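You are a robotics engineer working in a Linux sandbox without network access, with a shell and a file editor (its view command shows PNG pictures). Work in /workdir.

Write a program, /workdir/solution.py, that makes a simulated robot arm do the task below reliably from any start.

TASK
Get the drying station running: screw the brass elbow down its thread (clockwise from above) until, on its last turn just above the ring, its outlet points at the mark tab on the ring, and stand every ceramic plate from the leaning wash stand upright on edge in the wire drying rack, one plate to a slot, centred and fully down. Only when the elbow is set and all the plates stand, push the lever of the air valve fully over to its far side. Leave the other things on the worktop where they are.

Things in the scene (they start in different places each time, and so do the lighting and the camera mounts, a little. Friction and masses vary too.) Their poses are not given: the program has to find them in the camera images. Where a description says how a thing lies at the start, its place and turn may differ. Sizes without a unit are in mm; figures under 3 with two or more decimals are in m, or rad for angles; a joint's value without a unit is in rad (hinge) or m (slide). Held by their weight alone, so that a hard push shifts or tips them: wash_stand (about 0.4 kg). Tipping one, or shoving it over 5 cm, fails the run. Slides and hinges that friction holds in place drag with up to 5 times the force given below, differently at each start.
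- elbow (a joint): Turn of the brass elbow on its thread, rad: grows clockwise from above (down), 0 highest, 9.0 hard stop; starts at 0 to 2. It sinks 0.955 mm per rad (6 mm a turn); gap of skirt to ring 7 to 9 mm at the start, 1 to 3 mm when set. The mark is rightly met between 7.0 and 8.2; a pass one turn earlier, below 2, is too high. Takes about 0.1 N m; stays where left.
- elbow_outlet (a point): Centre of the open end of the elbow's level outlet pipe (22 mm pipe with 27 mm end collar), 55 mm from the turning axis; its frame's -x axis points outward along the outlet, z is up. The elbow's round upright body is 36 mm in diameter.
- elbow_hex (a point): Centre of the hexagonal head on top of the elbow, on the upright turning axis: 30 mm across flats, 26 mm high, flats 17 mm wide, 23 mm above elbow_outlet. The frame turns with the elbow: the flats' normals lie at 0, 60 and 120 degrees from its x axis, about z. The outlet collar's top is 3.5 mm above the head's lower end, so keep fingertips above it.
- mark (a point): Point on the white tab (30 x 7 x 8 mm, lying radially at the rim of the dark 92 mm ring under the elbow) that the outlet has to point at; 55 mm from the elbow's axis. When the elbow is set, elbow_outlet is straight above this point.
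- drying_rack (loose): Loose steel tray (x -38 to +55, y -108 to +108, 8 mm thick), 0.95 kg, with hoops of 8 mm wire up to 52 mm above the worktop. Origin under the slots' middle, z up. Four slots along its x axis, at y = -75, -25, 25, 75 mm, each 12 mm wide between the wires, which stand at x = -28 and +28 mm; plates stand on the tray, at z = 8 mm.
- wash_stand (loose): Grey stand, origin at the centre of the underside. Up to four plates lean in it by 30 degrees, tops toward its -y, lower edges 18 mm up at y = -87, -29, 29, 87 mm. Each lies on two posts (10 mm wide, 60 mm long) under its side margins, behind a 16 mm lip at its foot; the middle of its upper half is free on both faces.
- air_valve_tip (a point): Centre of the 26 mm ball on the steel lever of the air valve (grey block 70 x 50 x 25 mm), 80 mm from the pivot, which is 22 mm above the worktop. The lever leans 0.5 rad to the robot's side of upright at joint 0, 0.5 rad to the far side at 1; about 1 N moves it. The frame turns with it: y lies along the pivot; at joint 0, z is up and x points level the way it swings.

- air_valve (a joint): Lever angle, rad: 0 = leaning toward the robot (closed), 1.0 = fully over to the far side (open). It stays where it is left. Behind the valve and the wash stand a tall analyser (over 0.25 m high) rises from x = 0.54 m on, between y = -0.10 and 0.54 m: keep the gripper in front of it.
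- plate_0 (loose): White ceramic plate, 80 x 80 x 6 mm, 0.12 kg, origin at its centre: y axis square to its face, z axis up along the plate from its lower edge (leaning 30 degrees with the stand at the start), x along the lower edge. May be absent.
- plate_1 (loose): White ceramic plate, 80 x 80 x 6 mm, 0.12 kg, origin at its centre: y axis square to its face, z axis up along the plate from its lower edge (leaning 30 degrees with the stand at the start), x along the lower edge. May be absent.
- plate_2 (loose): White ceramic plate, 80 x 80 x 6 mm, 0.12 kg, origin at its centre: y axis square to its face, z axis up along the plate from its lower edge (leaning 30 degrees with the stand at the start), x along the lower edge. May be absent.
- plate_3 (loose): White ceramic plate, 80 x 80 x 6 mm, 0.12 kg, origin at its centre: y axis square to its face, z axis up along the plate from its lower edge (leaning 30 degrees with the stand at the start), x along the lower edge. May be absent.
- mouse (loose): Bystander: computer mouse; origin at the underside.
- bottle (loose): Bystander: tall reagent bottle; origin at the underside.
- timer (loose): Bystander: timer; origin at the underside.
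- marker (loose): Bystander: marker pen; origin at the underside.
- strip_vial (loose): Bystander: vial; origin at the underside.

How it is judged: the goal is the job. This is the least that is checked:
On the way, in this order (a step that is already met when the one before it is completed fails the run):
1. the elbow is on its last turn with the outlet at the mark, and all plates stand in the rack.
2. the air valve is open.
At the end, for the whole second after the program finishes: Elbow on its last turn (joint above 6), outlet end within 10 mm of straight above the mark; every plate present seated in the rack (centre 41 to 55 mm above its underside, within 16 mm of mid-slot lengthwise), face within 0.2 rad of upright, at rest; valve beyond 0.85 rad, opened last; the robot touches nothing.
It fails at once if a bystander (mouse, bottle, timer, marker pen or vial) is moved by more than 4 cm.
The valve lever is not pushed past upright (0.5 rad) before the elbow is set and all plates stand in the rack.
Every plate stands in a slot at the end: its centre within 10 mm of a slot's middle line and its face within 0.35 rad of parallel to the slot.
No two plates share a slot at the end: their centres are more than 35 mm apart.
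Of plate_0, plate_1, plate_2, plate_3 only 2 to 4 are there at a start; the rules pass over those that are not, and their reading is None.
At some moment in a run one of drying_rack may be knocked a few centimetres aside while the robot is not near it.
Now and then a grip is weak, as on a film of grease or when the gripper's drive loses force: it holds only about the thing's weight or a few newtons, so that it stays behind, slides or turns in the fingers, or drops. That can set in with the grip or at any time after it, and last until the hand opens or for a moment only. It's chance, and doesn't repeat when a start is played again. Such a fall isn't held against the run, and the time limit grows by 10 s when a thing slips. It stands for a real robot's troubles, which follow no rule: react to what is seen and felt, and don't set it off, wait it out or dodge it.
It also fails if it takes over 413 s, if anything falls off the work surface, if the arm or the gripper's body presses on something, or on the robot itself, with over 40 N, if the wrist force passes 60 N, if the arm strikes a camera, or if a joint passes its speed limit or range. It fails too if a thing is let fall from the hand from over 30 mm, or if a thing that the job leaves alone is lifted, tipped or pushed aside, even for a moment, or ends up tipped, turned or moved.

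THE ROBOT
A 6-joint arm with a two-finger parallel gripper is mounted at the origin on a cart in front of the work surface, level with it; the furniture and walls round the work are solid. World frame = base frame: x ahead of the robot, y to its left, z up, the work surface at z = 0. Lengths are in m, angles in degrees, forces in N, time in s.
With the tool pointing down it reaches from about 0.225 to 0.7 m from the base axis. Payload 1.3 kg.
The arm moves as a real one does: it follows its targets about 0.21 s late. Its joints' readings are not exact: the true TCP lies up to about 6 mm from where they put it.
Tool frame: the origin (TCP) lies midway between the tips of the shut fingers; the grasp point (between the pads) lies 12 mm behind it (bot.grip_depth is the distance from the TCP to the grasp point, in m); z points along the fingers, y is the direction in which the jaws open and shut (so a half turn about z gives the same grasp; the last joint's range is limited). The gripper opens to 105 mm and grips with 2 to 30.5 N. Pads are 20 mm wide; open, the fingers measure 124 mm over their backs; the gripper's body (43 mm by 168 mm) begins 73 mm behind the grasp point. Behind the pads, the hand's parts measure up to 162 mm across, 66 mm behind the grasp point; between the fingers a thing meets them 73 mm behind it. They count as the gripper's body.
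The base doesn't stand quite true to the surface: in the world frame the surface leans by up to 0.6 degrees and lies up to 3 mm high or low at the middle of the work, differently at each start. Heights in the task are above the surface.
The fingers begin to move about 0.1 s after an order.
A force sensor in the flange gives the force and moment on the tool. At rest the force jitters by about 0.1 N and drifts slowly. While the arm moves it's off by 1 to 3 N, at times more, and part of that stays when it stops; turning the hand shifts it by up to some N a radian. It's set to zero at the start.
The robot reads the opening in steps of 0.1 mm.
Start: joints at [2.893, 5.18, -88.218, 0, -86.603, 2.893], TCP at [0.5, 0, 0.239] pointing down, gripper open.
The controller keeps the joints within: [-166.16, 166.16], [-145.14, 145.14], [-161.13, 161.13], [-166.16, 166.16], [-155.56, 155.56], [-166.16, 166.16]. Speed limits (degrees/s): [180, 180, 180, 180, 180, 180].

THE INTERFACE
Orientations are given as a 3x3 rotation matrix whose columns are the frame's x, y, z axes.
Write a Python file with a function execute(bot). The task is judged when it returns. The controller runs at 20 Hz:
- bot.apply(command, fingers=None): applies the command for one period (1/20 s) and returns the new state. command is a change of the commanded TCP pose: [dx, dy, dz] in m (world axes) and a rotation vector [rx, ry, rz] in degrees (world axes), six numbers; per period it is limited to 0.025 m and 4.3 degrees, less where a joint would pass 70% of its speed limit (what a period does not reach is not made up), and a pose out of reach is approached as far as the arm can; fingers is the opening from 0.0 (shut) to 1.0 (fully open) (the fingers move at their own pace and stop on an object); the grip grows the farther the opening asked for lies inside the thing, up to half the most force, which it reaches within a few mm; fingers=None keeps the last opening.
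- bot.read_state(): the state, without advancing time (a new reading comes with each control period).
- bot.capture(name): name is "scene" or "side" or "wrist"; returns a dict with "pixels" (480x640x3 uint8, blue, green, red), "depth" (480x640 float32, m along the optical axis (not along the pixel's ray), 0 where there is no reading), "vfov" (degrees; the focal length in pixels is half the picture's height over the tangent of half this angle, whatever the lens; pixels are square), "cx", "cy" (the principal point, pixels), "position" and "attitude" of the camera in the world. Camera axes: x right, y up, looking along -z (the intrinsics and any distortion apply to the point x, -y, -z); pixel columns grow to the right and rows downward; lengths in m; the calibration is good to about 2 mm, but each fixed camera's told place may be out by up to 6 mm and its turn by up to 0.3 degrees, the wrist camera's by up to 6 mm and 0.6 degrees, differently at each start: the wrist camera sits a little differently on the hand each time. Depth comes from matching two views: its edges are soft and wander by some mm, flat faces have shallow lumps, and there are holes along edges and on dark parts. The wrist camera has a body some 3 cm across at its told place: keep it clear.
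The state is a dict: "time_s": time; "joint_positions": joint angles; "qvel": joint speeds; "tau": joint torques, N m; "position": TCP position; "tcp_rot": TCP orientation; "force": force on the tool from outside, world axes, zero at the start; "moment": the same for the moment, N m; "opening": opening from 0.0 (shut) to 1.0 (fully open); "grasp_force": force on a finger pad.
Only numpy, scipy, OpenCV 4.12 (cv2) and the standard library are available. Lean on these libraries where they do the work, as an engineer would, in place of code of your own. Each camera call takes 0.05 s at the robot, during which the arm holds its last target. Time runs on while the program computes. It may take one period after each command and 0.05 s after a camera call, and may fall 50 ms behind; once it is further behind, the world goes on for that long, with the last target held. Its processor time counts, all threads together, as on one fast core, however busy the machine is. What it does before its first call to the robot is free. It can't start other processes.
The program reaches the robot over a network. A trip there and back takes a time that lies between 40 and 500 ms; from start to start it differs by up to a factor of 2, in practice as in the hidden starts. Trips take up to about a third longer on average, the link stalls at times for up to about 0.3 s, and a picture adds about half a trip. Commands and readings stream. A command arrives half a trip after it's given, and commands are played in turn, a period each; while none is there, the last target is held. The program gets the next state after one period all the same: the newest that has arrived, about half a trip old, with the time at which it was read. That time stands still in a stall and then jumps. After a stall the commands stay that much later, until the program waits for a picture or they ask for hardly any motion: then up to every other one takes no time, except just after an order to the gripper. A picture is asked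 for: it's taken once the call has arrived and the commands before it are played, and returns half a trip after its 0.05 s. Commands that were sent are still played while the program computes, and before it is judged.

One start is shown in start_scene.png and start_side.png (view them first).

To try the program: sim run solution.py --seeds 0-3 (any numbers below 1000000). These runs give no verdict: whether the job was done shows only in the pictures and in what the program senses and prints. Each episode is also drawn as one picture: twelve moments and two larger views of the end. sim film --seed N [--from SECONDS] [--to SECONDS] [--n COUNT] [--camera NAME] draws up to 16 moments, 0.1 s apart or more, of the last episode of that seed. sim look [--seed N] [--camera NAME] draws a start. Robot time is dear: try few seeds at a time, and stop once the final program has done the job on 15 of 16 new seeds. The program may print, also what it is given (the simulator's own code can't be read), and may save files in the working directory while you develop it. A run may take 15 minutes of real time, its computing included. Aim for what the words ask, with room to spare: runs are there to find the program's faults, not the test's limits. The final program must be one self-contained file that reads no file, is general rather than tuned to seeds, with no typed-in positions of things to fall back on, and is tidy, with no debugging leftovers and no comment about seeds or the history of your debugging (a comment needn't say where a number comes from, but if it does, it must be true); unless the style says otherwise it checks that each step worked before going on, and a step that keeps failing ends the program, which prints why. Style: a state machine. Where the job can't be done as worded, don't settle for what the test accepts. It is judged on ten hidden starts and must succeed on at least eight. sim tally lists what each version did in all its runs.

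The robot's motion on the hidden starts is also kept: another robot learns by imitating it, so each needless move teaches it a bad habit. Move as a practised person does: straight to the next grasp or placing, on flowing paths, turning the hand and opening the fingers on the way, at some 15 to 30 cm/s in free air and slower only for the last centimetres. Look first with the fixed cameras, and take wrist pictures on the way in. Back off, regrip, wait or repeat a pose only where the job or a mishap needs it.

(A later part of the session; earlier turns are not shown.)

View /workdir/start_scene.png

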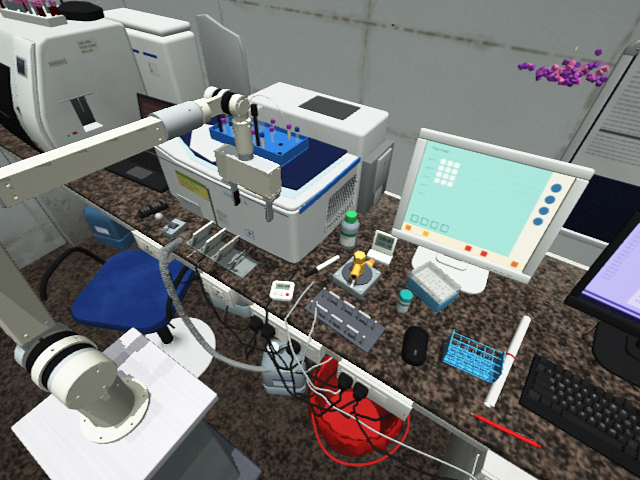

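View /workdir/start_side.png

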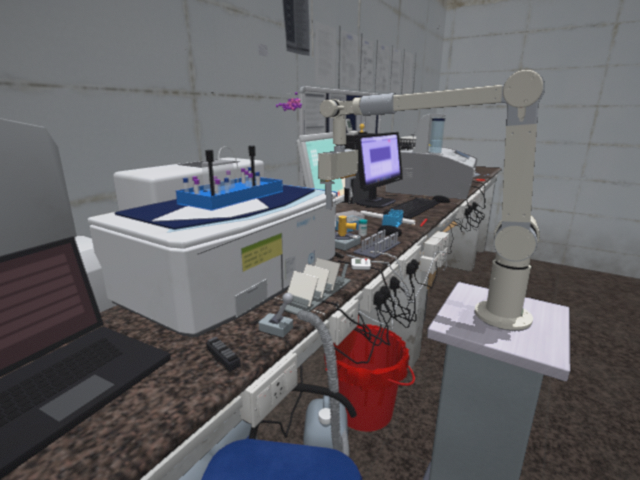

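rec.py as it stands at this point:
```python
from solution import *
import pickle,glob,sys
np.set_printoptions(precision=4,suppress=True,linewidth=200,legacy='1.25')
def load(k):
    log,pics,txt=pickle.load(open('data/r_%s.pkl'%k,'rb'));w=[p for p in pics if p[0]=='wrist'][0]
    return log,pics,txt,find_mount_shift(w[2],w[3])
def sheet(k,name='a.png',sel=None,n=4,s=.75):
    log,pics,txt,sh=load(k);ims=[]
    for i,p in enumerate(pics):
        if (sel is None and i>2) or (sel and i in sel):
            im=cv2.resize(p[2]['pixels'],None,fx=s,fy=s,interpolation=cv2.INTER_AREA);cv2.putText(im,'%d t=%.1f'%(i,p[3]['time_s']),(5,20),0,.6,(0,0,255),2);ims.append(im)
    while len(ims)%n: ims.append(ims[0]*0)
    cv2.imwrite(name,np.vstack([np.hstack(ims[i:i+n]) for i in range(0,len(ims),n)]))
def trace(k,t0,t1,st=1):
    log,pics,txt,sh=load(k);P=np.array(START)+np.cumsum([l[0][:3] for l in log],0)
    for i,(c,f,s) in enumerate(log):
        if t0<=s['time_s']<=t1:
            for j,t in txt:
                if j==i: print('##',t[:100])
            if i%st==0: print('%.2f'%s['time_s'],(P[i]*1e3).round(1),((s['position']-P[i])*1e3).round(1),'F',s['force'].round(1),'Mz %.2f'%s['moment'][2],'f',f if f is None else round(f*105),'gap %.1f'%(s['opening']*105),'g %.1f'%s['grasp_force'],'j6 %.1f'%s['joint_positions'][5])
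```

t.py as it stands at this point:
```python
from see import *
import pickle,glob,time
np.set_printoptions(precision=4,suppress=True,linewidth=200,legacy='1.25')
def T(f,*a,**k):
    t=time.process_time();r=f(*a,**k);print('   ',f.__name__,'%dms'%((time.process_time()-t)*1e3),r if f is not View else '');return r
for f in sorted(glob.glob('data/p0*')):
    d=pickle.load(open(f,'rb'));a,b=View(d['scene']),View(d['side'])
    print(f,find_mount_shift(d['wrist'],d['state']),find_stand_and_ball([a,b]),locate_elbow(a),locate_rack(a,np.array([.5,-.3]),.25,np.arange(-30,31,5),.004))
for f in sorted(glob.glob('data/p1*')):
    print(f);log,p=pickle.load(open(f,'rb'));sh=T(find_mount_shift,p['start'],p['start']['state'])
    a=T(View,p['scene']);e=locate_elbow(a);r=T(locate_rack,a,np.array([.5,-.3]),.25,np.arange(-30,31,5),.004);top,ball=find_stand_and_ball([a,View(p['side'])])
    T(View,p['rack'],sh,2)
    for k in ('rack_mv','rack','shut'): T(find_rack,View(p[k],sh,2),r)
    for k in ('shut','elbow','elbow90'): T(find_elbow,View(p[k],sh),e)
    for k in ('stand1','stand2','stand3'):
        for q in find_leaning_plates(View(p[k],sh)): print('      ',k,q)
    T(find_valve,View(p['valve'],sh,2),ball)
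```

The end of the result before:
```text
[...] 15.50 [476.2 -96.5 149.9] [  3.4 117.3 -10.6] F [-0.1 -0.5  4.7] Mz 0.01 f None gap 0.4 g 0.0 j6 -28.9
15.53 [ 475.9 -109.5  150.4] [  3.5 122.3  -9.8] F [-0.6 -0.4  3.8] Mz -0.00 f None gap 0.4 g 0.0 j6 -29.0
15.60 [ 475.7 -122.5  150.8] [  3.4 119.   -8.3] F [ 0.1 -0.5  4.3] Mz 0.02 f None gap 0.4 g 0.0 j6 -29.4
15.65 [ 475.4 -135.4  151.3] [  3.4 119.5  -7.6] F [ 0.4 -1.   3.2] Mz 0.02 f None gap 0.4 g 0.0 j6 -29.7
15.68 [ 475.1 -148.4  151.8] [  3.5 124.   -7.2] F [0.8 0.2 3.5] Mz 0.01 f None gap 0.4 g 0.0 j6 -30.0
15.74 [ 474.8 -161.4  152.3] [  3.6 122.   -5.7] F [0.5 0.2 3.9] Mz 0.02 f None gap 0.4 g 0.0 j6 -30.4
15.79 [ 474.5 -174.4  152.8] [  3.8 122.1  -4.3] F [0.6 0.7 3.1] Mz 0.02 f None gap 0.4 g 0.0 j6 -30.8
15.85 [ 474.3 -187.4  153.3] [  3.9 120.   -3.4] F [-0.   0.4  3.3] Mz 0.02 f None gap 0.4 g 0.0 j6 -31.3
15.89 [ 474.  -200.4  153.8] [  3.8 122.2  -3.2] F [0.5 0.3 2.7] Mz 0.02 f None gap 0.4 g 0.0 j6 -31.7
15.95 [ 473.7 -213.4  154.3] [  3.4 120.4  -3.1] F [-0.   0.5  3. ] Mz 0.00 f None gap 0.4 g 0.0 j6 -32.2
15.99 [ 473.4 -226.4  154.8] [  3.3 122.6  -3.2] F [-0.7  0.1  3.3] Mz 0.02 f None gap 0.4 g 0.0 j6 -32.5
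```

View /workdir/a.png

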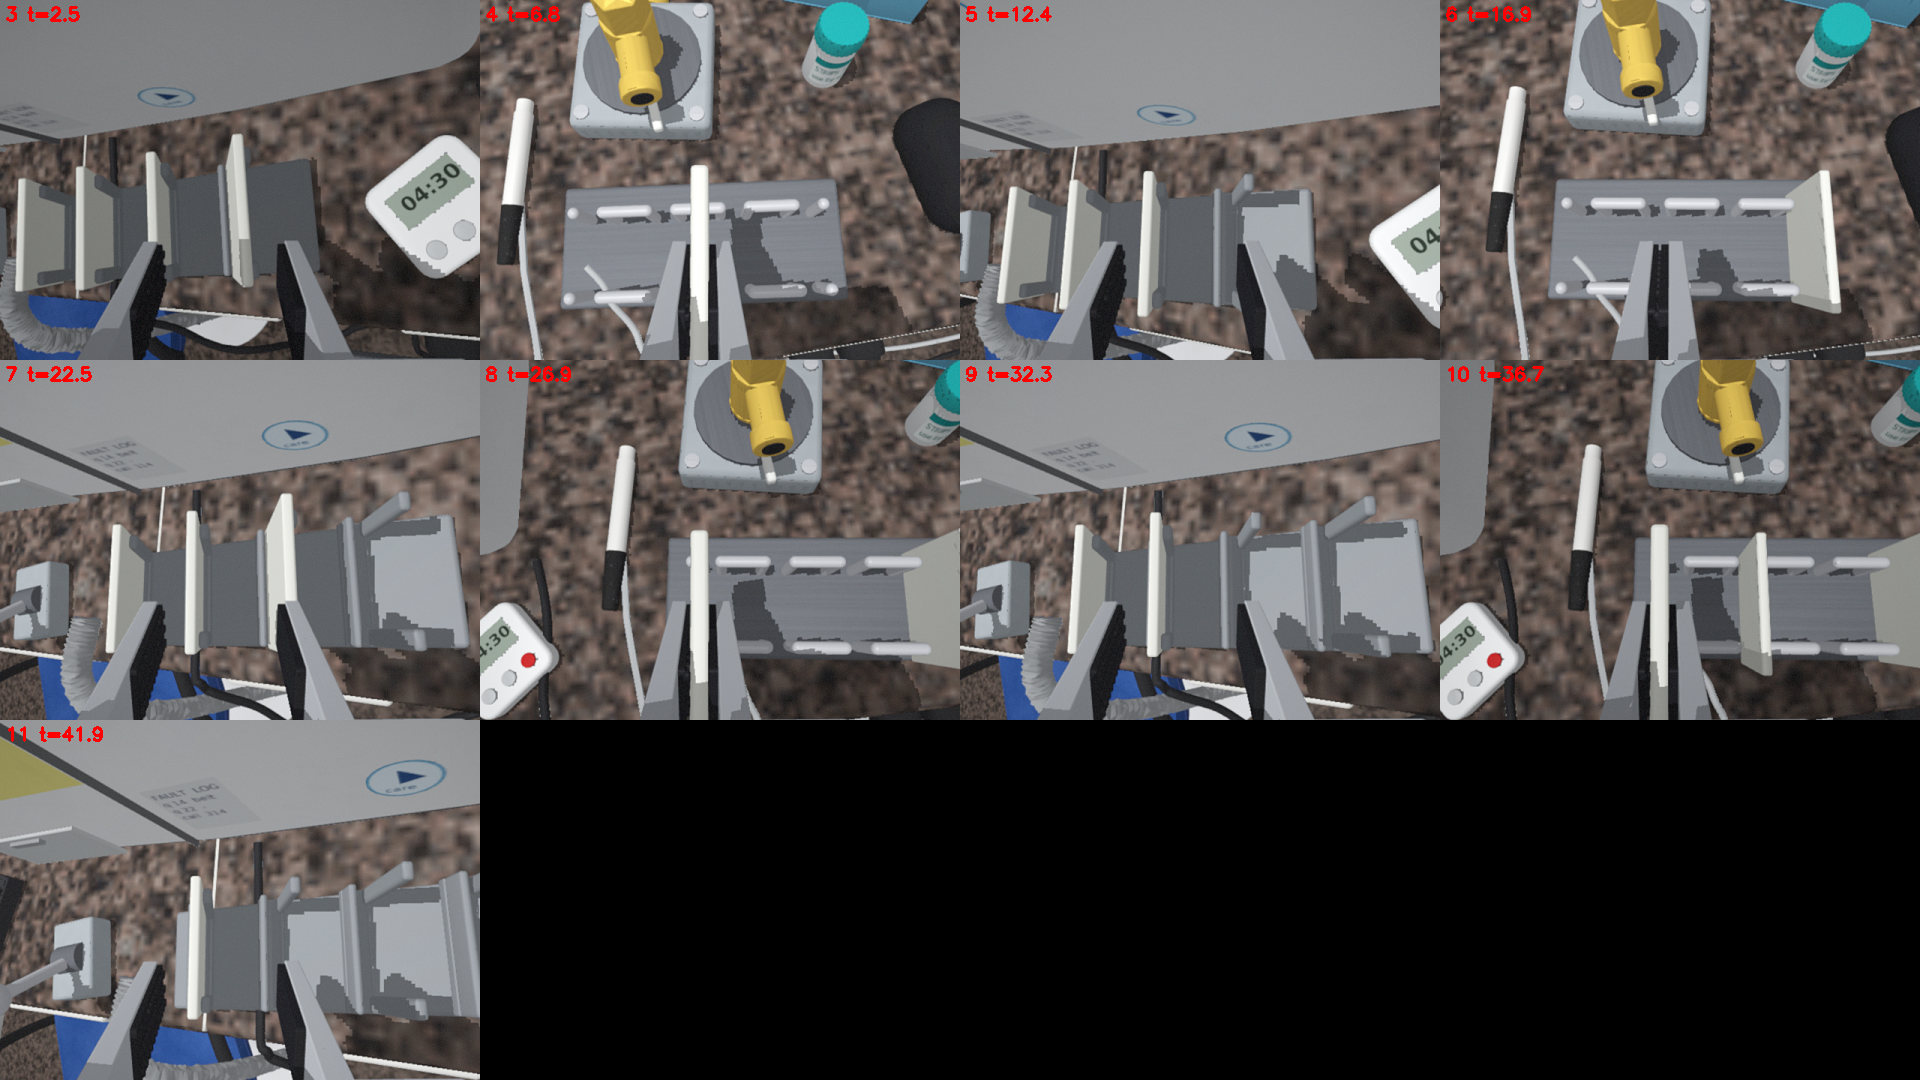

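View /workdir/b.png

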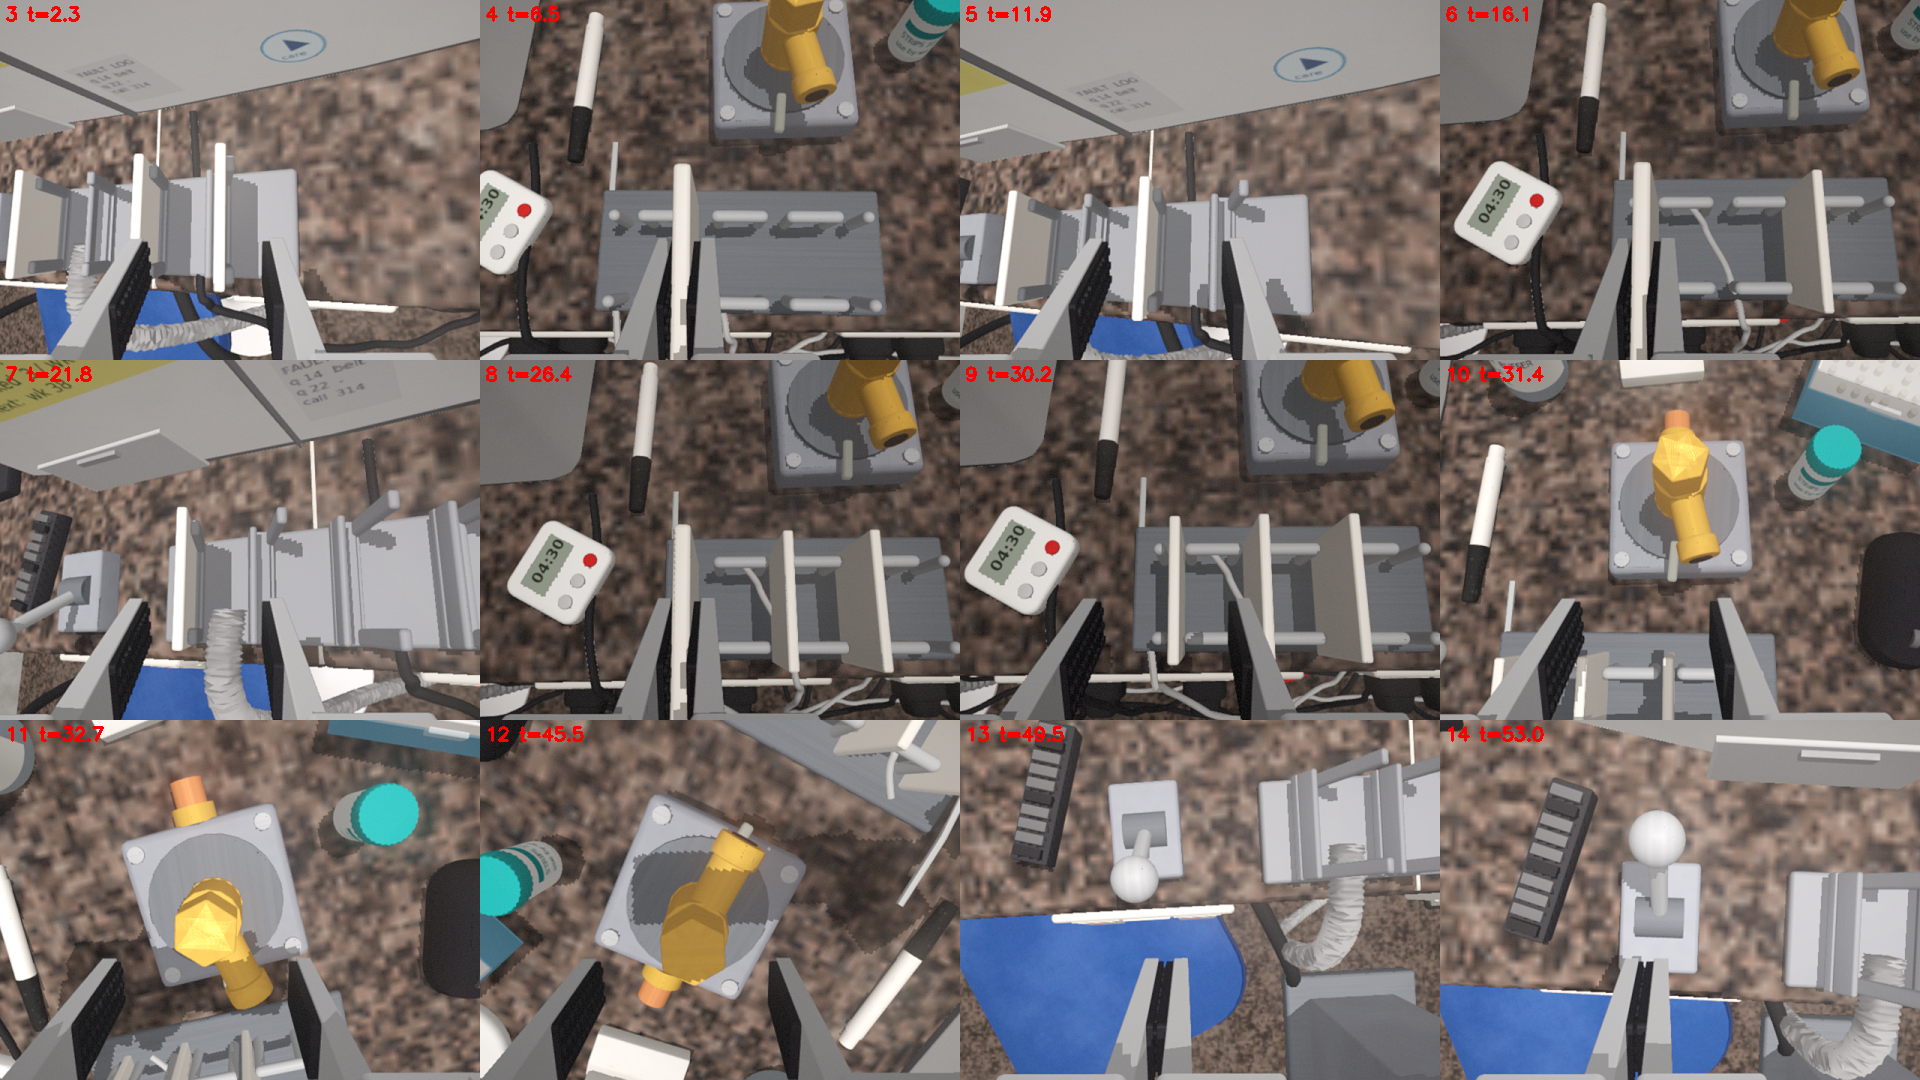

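```bash
cd /workdir; cat > t.py <<'E'
from rec import *
rows=[]
for k,ids in ((35532,(4,6,8,10)),(58106,(4,6,8,9))):
    log,pics,txt,sh=load(k);r0=locate_rack(View(pics[0][2]),np.array([.5,-.3]),.25,np.arange(-30,31,5),.004);r0=find_rack(View(pics[4][2],sh,2),r0)
    for i in ids:
        v=View(pics[i][2],sh,1);L=(v.points-r0.origin)@turned(r0.yaw)
        m=v.brass()&v.band(.075,.1);print(k,i,find_rack(View(pics[i][2],sh,2),r0),'cam',((v.origin-r0.origin)@turned(r0.yaw)),'outlet',np.percentile(v.points[m&(v.points[:,0]<np.percentile(v.points[m,0],20)),1],[2,98]))
        im=np.zeros((200,960,3),'u1')
        for x0,off in((.028,0),(-.028,480)):
            m=(abs(L[:,0]-x0)<.007)&(abs(L[:,1])<.115)&between(L[:,2],0,.09)
            im[(199-L[m,2]*2000).astype(int),(240+off-L[m,1]*2000).astype(int)]=255
            for y in(.015,.035,.065,.085):
                for s in(-1,1): cv2.circle(im,(int(240+off+s*y*2000),199-96),8,(0,0,255),1)
        rows.append(im[50:])
cv2.imwrite('a.png',cv2.resize(np.vstack(rows),None,fx=1.6,fy=1.6))
trace(58106,33.5,45.5,5);trace(58106,50.5,53,2)
E
python3 t.py
```

View /workdir/a.png

```text
35532 4 Rack(origin=array([ 0.4837, -0.3011,  0.0035]), yaw=-7.368351429790996) cam [-0.0133 -0.0155  0.3139] outlet [-0.2927 -0.2703]
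35532 6 Rack(origin=array([ 0.484 , -0.3012,  0.0035]), yaw=-7.346337152033902) cam [-0.0154  0.0066  0.3131] outlet [-0.2934 -0.2695]
35532 8 Rack(origin=array([ 0.4846, -0.3018,  0.0038]), yaw=-7.282953333256392) cam [-0.0165  0.0604  0.3138] outlet [-0.2927 -0.2694]
35532 10 Rack(origin=array([ 0.4841, -0.3058,  0.0039]), yaw=-6.937319934269016) cam [-0.0158  0.0685  0.3135] outlet [-0.2931 -0.2696]
58106 4 Rack(origin=array([ 0.4519, -0.2639,  0.0041]), yaw=-0.8271668934360059) cam [-0.007   0.0096  0.3115] outlet [-0.3223 -0.2977]
58106 6 Rack(origin=array([ 0.4521, -0.2638,  0.0045]), yaw=-0.8796408869624907) cam [-0.0154  0.0525  0.3121] outlet [-0.3217 -0.2981]
58106 8 Rack(origin=array([ 0.4524, -0.2674,  0.0046]), yaw=-0.6518647457745155) cam [-0.0154  0.064   0.3127] outlet [-0.3208 -0.2977]
58106 9 Rack(origin=array([ 0.4531, -0.2664,  0.0046]), yaw=-0.7866955626655201) cam [-0.0208  0.0607  0.2983] outlet [-0.3198 -0.2982]
33.54 [ 605.9 -301.2  105.5] [ 0.2  0.3 16.5] F [-1.7 -0.1  0.6] Mz -0.01 f 50 gap 50.0 g 0.0 j6 -7.0
33.79 [ 605.9 -301.2  105.5] [0.1 0.4 2.3] F [-1.  -0.4  0.5] Mz -0.02 f 0 gap 50.0 g 0.0 j6 -6.9
34.04 [ 605.9 -301.2  105.5] [0.3 0.3 0.1] F [-1.2 -0.8  0.2] Mz -0.03 f 0 gap 34.2 g 0.0 j6 -6.9
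##   34.1 s  turn_elbow
34.29 [ 605.9 -301.2  105.4] [0.4 0.3 0.1] F [-1.1  1.1  2.1] Mz 0.00 f None gap 29.9 g 15.2 j6 -6.9
34.52 [ 605.9 -301.2  105.1] [0.4 0.3 0.4] F [-1.2  1.   2.8] Mz 0.06 f None gap 29.9 g 15.2 j6 -6.0
34.78 [ 605.9 -301.2  104.7] [0.4 0.2 0.6] F [-2.8 -0.3  2.1] Mz 0.05 f None gap 29.9 g 15.2 j6 5.8
35.04 [ 605.9 -301.2  104.4] [0.3 0.1 0.6] F [-4.3 -0.5  1.1] Mz 0.03 f None gap 29.9 g 15.3 j6 24.6
35.29 [ 605.9 -301.2  104.1] [0.2 0.1 0.6] F [-6.5  0.1  1.8] Mz -0.01 f None gap 29.9 g 15.2 j6 44.0
35.54 [ 605.9 -301.2  103.8] [0.1 0.  0.6] F [-7.6  1.3  2. ] Mz -0.02 f None gap 29.9 g 15.2 j6 63.5
35.79 [ 605.9 -301.2  103.4] [0.1 0.  0.6] F [-9.2  2.5  2.3] Mz -0.06 f None gap 29.9 g 15.2 j6 83.0
36.04 [ 605.9 -301.2  103.1] [ 0.1 -0.   0.6] F [-10.1   4.5   2.6] Mz -0.04 f None gap 29.9 g 15.2 j6 102.5
36.29 [ 605.9 -301.2  102.8] [-0.  -0.1  0.6] F [-9.5  6.9  2.6] Mz -0.04 f None gap 29.9 g 15.2 j6 122.0
36.54 [ 605.9 -301.2  102.7] [-0.2 -0.2  0.3] F [-9.   8.5  2.1] Mz -0.03 f None gap 29.9 g 15.2 j6 141.4
36.78 [ 605.9 -301.2  102.7] [-0.2 -0.2  0.1] F [-7.9  8.6  2.3] Mz -0.03 f None gap 29.9 g 15.2 j6 154.3
37.04 [ 605.9 -301.2  102.7] [-0.2 -0.2  0. ] F [-8.5  8.7  3.9] Mz -0.02 f 50 gap 29.9 g 15.2 j6 157.6
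##   37.0 s  grip_hex
37.29 [ 605.9 -301.2  102.7] [ 0.2  0.4 -1.5] F [-5.8  8.8  0.4] Mz -0.11 f 50 gap 49.3 g 0.0 j6 158.0
37.53 [ 605.9 -301.2  102.7] [ 0.2  0.4 -1.5] F [-6.1  8.6  0.8] Mz -0.12 f 50 gap 50.0 g 0.0 j6 155.6
37.78 [ 605.9 -301.2  102.7] [ 0.2  0.4 -1.5] F [-6.9  8.2  0.7] Mz -0.12 f 50 gap 50.0 g 0.0 j6 142.0
38.02 [ 605.9 -301.2  102.7] [ 0.2  0.4 -1.5] F [-8.4  6.2  0.6] Mz -0.14 f 50 gap 50.0 g 0.0 j6 124.0
38.29 [ 605.9 -301.2  102.7] [ 0.2  0.4 -1.5] F [-7.6  3.4  0.3] Mz -0.14 f 50 gap 50.0 g 0.0 j6 103.3
38.53 [ 605.9 -301.2  102.7] [ 0.2  0.4 -1.5] F [-7.6  3.   0.6] Mz -0.14 f 50 gap 50.0 g 0.0 j6 84.4
38.78 [ 605.9 -301.2  102.7] [ 0.2  0.4 -1.5] F [-7.   1.1  0.8] Mz -0.12 f 50 gap 50.0 g 0.0 j6 64.9
39.03 [ 605.9 -301.2  102.7] [ 0.2  0.4 -1.5] F [-6.4  1.1  0.7] Mz -0.09 f 50 gap 50.0 g 0.0 j6 45.4
39.29 [ 605.9 -301.2  102.7] [ 0.2  0.4 -1.5] F [-4.3 -0.5  0.4] Mz -0.07 f 50 gap 50.0 g 0.0 j6 25.3
39.54 [ 605.9 -301.2  102.7] [ 0.2  0.4 -1.5] F [-2.5 -0.7  0.7] Mz -0.04 f 50 gap 50.0 g 0.0 j6 5.8
39.79 [ 605.9 -301.2  102.7] [ 0.2  0.4 -1.5] F [-0.5  0.1  0.3] Mz -0.01 f 50 gap 50.0 g 0.0 j6 -13.7
40.04 [ 605.9 -301.2  102.7] [ 0.2  0.4 -1.5] F [ 1.1 -0.5  0.2] Mz 0.01 f 50 gap 50.0 g 0.0 j6 -33.2
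40.27 [ 605.9 -301.2  102.7] [ 0.2  0.4 -1.5] F [ 1.9  1.8 -0.1] Mz 0.02 f 50 gap 50.0 g 0.0 j6 -47.6
40.54 [ 605.9 -301.2  102.7] [ 0.2  0.4 -1.5] F [2.2 3.6 0.2] Mz 0.04 f None gap 50.0 g 0.0 j6 -66.9
40.79 [ 605.9 -301.2  102.7] [ 0.2  0.4 -1.5] F [2.7 5.4 0.2] Mz 0.03 f 0 gap 50.0 g 0.0 j6 -79.0
##   41.0 s  turn_elbow
41.04 [ 605.9 -301.2  102.7] [-0.   0.4 -1.5] F [2.5 5.4 1.1] Mz -0.05 f None gap 30.0 g 15.2 j6 -81.6
41.28 [ 605.9 -301.2  102.5] [-0.1  0.4 -1.3] F [3.2 5.4 1.1] Mz -0.04 f None gap 30.0 g 15.2 j6 -81.9
41.53 [ 605.9 -301.2  102.2] [-0.1  0.4 -1. ] F [3.1 5.1 0.2] Mz 0.13 f None gap 30.0 g 15.2 j6 -78.5
41.79 [ 605.9 -301.2  101.9] [-0.2  0.3 -0.9] F [ 3.7  2.3 -3. ] Mz 0.13 f None gap 30.0 g 15.2 j6 -63.1
42.03 [ 605.9 -301.2  101.5] [-0.4  0.2 -0.9] F [ 3.7  1.1 -5.5] Mz 0.13 f None gap 30.0 g 15.3 j6 -44.8
42.29 [ 605.9 -301.2  101.2] [-0.5  0.3 -0.9] F [ 2.5 -0.9 -4.3] Mz 0.10 f None gap 30.0 g 15.3 j6 -24.7
42.54 [ 605.9 -301.2  100.9] [-0.6  0.4 -0.9] F [ 1.1  0.3 -4.5] Mz 0.08 f None gap 30.0 g 15.2 j6 -5.2
42.79 [ 605.9 -301.2  100.6] [-0.6  0.5 -0.9] F [ 0.  -0.3 -5.6] Mz 0.05 f None gap 30.0 g 15.2 j6 14.3
43.04 [ 605.9 -301.2  100.2] [-0.5  0.5 -0.9] F [-1.4  1.1 -4.7] Mz 0.02 f None gap 30.0 g 15.2 j6 33.8
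43.29 [ 605.9 -301.2   99.9] [-0.4  0.5 -0.9] F [-3.   2.6 -6. ] Mz -0.02 f None gap 30.0 g 15.2 j6 53.3
43.53 [ 605.9 -301.2   99.6] [-0.3  0.4 -0.9] F [-5.   3.5 -5.4] Mz -0.02 f None gap 30.0 g 15.2 j6 72.1
43.79 [ 605.9 -301.2   99.3] [-0.2  0.3 -0.9] F [-3.6  4.6 -5.4] Mz -0.02 f None gap 30.0 g 15.2 j6 92.3
44.04 [ 605.9 -301.2   99.2] [-0.2  0.3 -1.1] F [-5.1  5.8 -5.6] Mz -0.06 f None gap 30.0 g 15.2 j6 111.7
44.28 [ 605.9 -301.2   99.2] [-0.2  0.2 -1.3] F [-4.8  6.1 -6.4] Mz -0.03 f None gap 30.0 g 15.3 j6 125.7
44.54 [ 605.9 -301.2   99.2] [-0.3  0.2 -1.4] F [-4.6  6.  -6.1] Mz -0.04 f 50 gap 30.0 g 15.3 j6 129.6
##   44.5 s  check_elbow
44.77 [ 605.9 -301.2  115.5] [ -0.5  -0.1 -17.4] F [-8.   6.6 -1.1] Mz -0.12 f 65 gap 48.7 g 0.0 j6 130.1
45.04 [ 605.9 -301.2  150. ] [ -1.7   0.5 -50.8] F [-7.5  6.9 -0.6] Mz -0.14 f 65 gap 64.5 g 0.0 j6 130.1
50.52 [421.3 443.9  92.8] [-26.8  -2.1  -2.6] F [-0.8  0.3  1.9] Mz -0.01 f None gap 0.4 g 0.0 j6 59.6
50.62 [429.1 444.3  94.4] [-30.2  -3.7  -8.4] F [-0.9 -0.3  1.3] Mz -0.00 f None gap 0.4 g 0.0 j6 59.1
50.70 [437.  444.7  95.3] [-32.4  -3.3  -8.8] F [-5.1 -1.6  2.6] Mz -0.10 f None gap 0.4 g 1.5 j6 58.6
50.83 [444.9 445.1  95.5] [-31.5  -2.   -5.9] F [-4.4 -1.   2.7] Mz -0.08 f None gap 0.4 g 1.5 j6 57.7
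50.90 [452.9 445.5  94.8] [-33.4  -1.7  -3.2] F [-4.  -0.9  3.3] Mz -0.09 f None gap 0.4 g 1.5 j6 57.2
51.02 [460.7 445.9  93.3] [-31.   -1.3   0.6] F [-4.3 -0.9  3.2] Mz -0.08 f None gap 0.4 g 1.3 j6 56.3
51.12 [468.  446.3  91.2] [-31.   -1.2   3.6] F [-4.1 -0.8  2.1] Mz -0.06 f None gap 0.4 g 1.2 j6 55.6
51.23 [473.6 446.6  89.2] [-28.   -1.1   5.5] F [-3.6 -0.4  2.3] Mz -0.04 f None gap 0.4 g 1.1 j6 54.8
51.33 [476.8 446.8  87.8] [-23.4  -0.9   6.1] F [-3.8 -0.2  2.3] Mz -0.05 f None gap 0.4 g 1.0 j6 54.2
51.42 [479.1 446.9  86.7] [-18.7  -0.7   5.8] F [-2.9  0.3  2.8] Mz -0.03 f None gap 0.4 g 0.9 j6 53.6
51.52 [480.8 447.   85.9] [-13.9  -0.7   4.7] F [-3.4 -0.9  2.4] Mz -0.05 f None gap 0.4 g 0.9 j6 53.1
51.62 [481.5 447.   85.5] [-9.3 -0.7  3.2] F [-2.8 -0.   2.2] Mz -0.00 f None gap 0.4 g 0.8 j6 52.6
51.72 [481.6 447.   85.5] [-6.1 -0.6  1.9] F [-2.8  0.2  2.3] Mz -0.02 f None gap 0.4 g 0.8 j6 52.4
51.82 [481.6 447.   85.5] [-3.4 -0.5  0.8] F [-2.7 -0.4  2.4] Mz -0.04 f None gap 0.4 g 0.8 j6 52.2
51.92 [481.6 447.   85.5] [-1.7 -0.4 -0.1] F [-5.1 -0.9  4. ] Mz -0.08 f None gap 0.4 g 1.7 j6 52.1
##   51.9 s  check_valve
52.02 [480.  446.9  85.7] [ 0.  -0.1 -0.4] F [-8.8 -3.7  6.3] Mz -0.22 f None gap 0.4 g 3.2 j6 52.0
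52.12 [472.9 446.6  88. ] [ 7.2  0.3 -2.7] F [-9.3 -4.1  7. ] Mz -0.24 f None gap 0.4 g 3.5 j6 52.0
52.22 [461.5 446.   95.2] [ 18.6   0.9 -10. ] F [-9.5 -4.3  6.9] Mz -0.25 f None gap 0.4 g 3.6 j6 52.0
52.33 [450.5 445.4 106.4] [ 29.6   1.5 -21.1] F [-9.5 -4.3  7.2] Mz -0.25 f None gap 0.4 g 3.6 j6 52.0
52.42 [440.8 444.9 117.4] [ 38.2   2.  -32.5] F [-0.3  0.9  1. ] Mz 0.01 f None gap 0.4 g 0.0 j6 52.2
52.52 [435.1 444.6 123.8] [ 37.1   1.4 -36.1] F [ 0.2 -0.1  0.9] Mz -0.01 f None gap 0.4 g 0.0 j6 52.8
52.61 [433.7 444.5 125.3] [ 29.8   1.  -31.1] F [-0.1 -0.3  0.5] Mz 0.01 f None gap 0.4 g 0.0 j6 53.3
```

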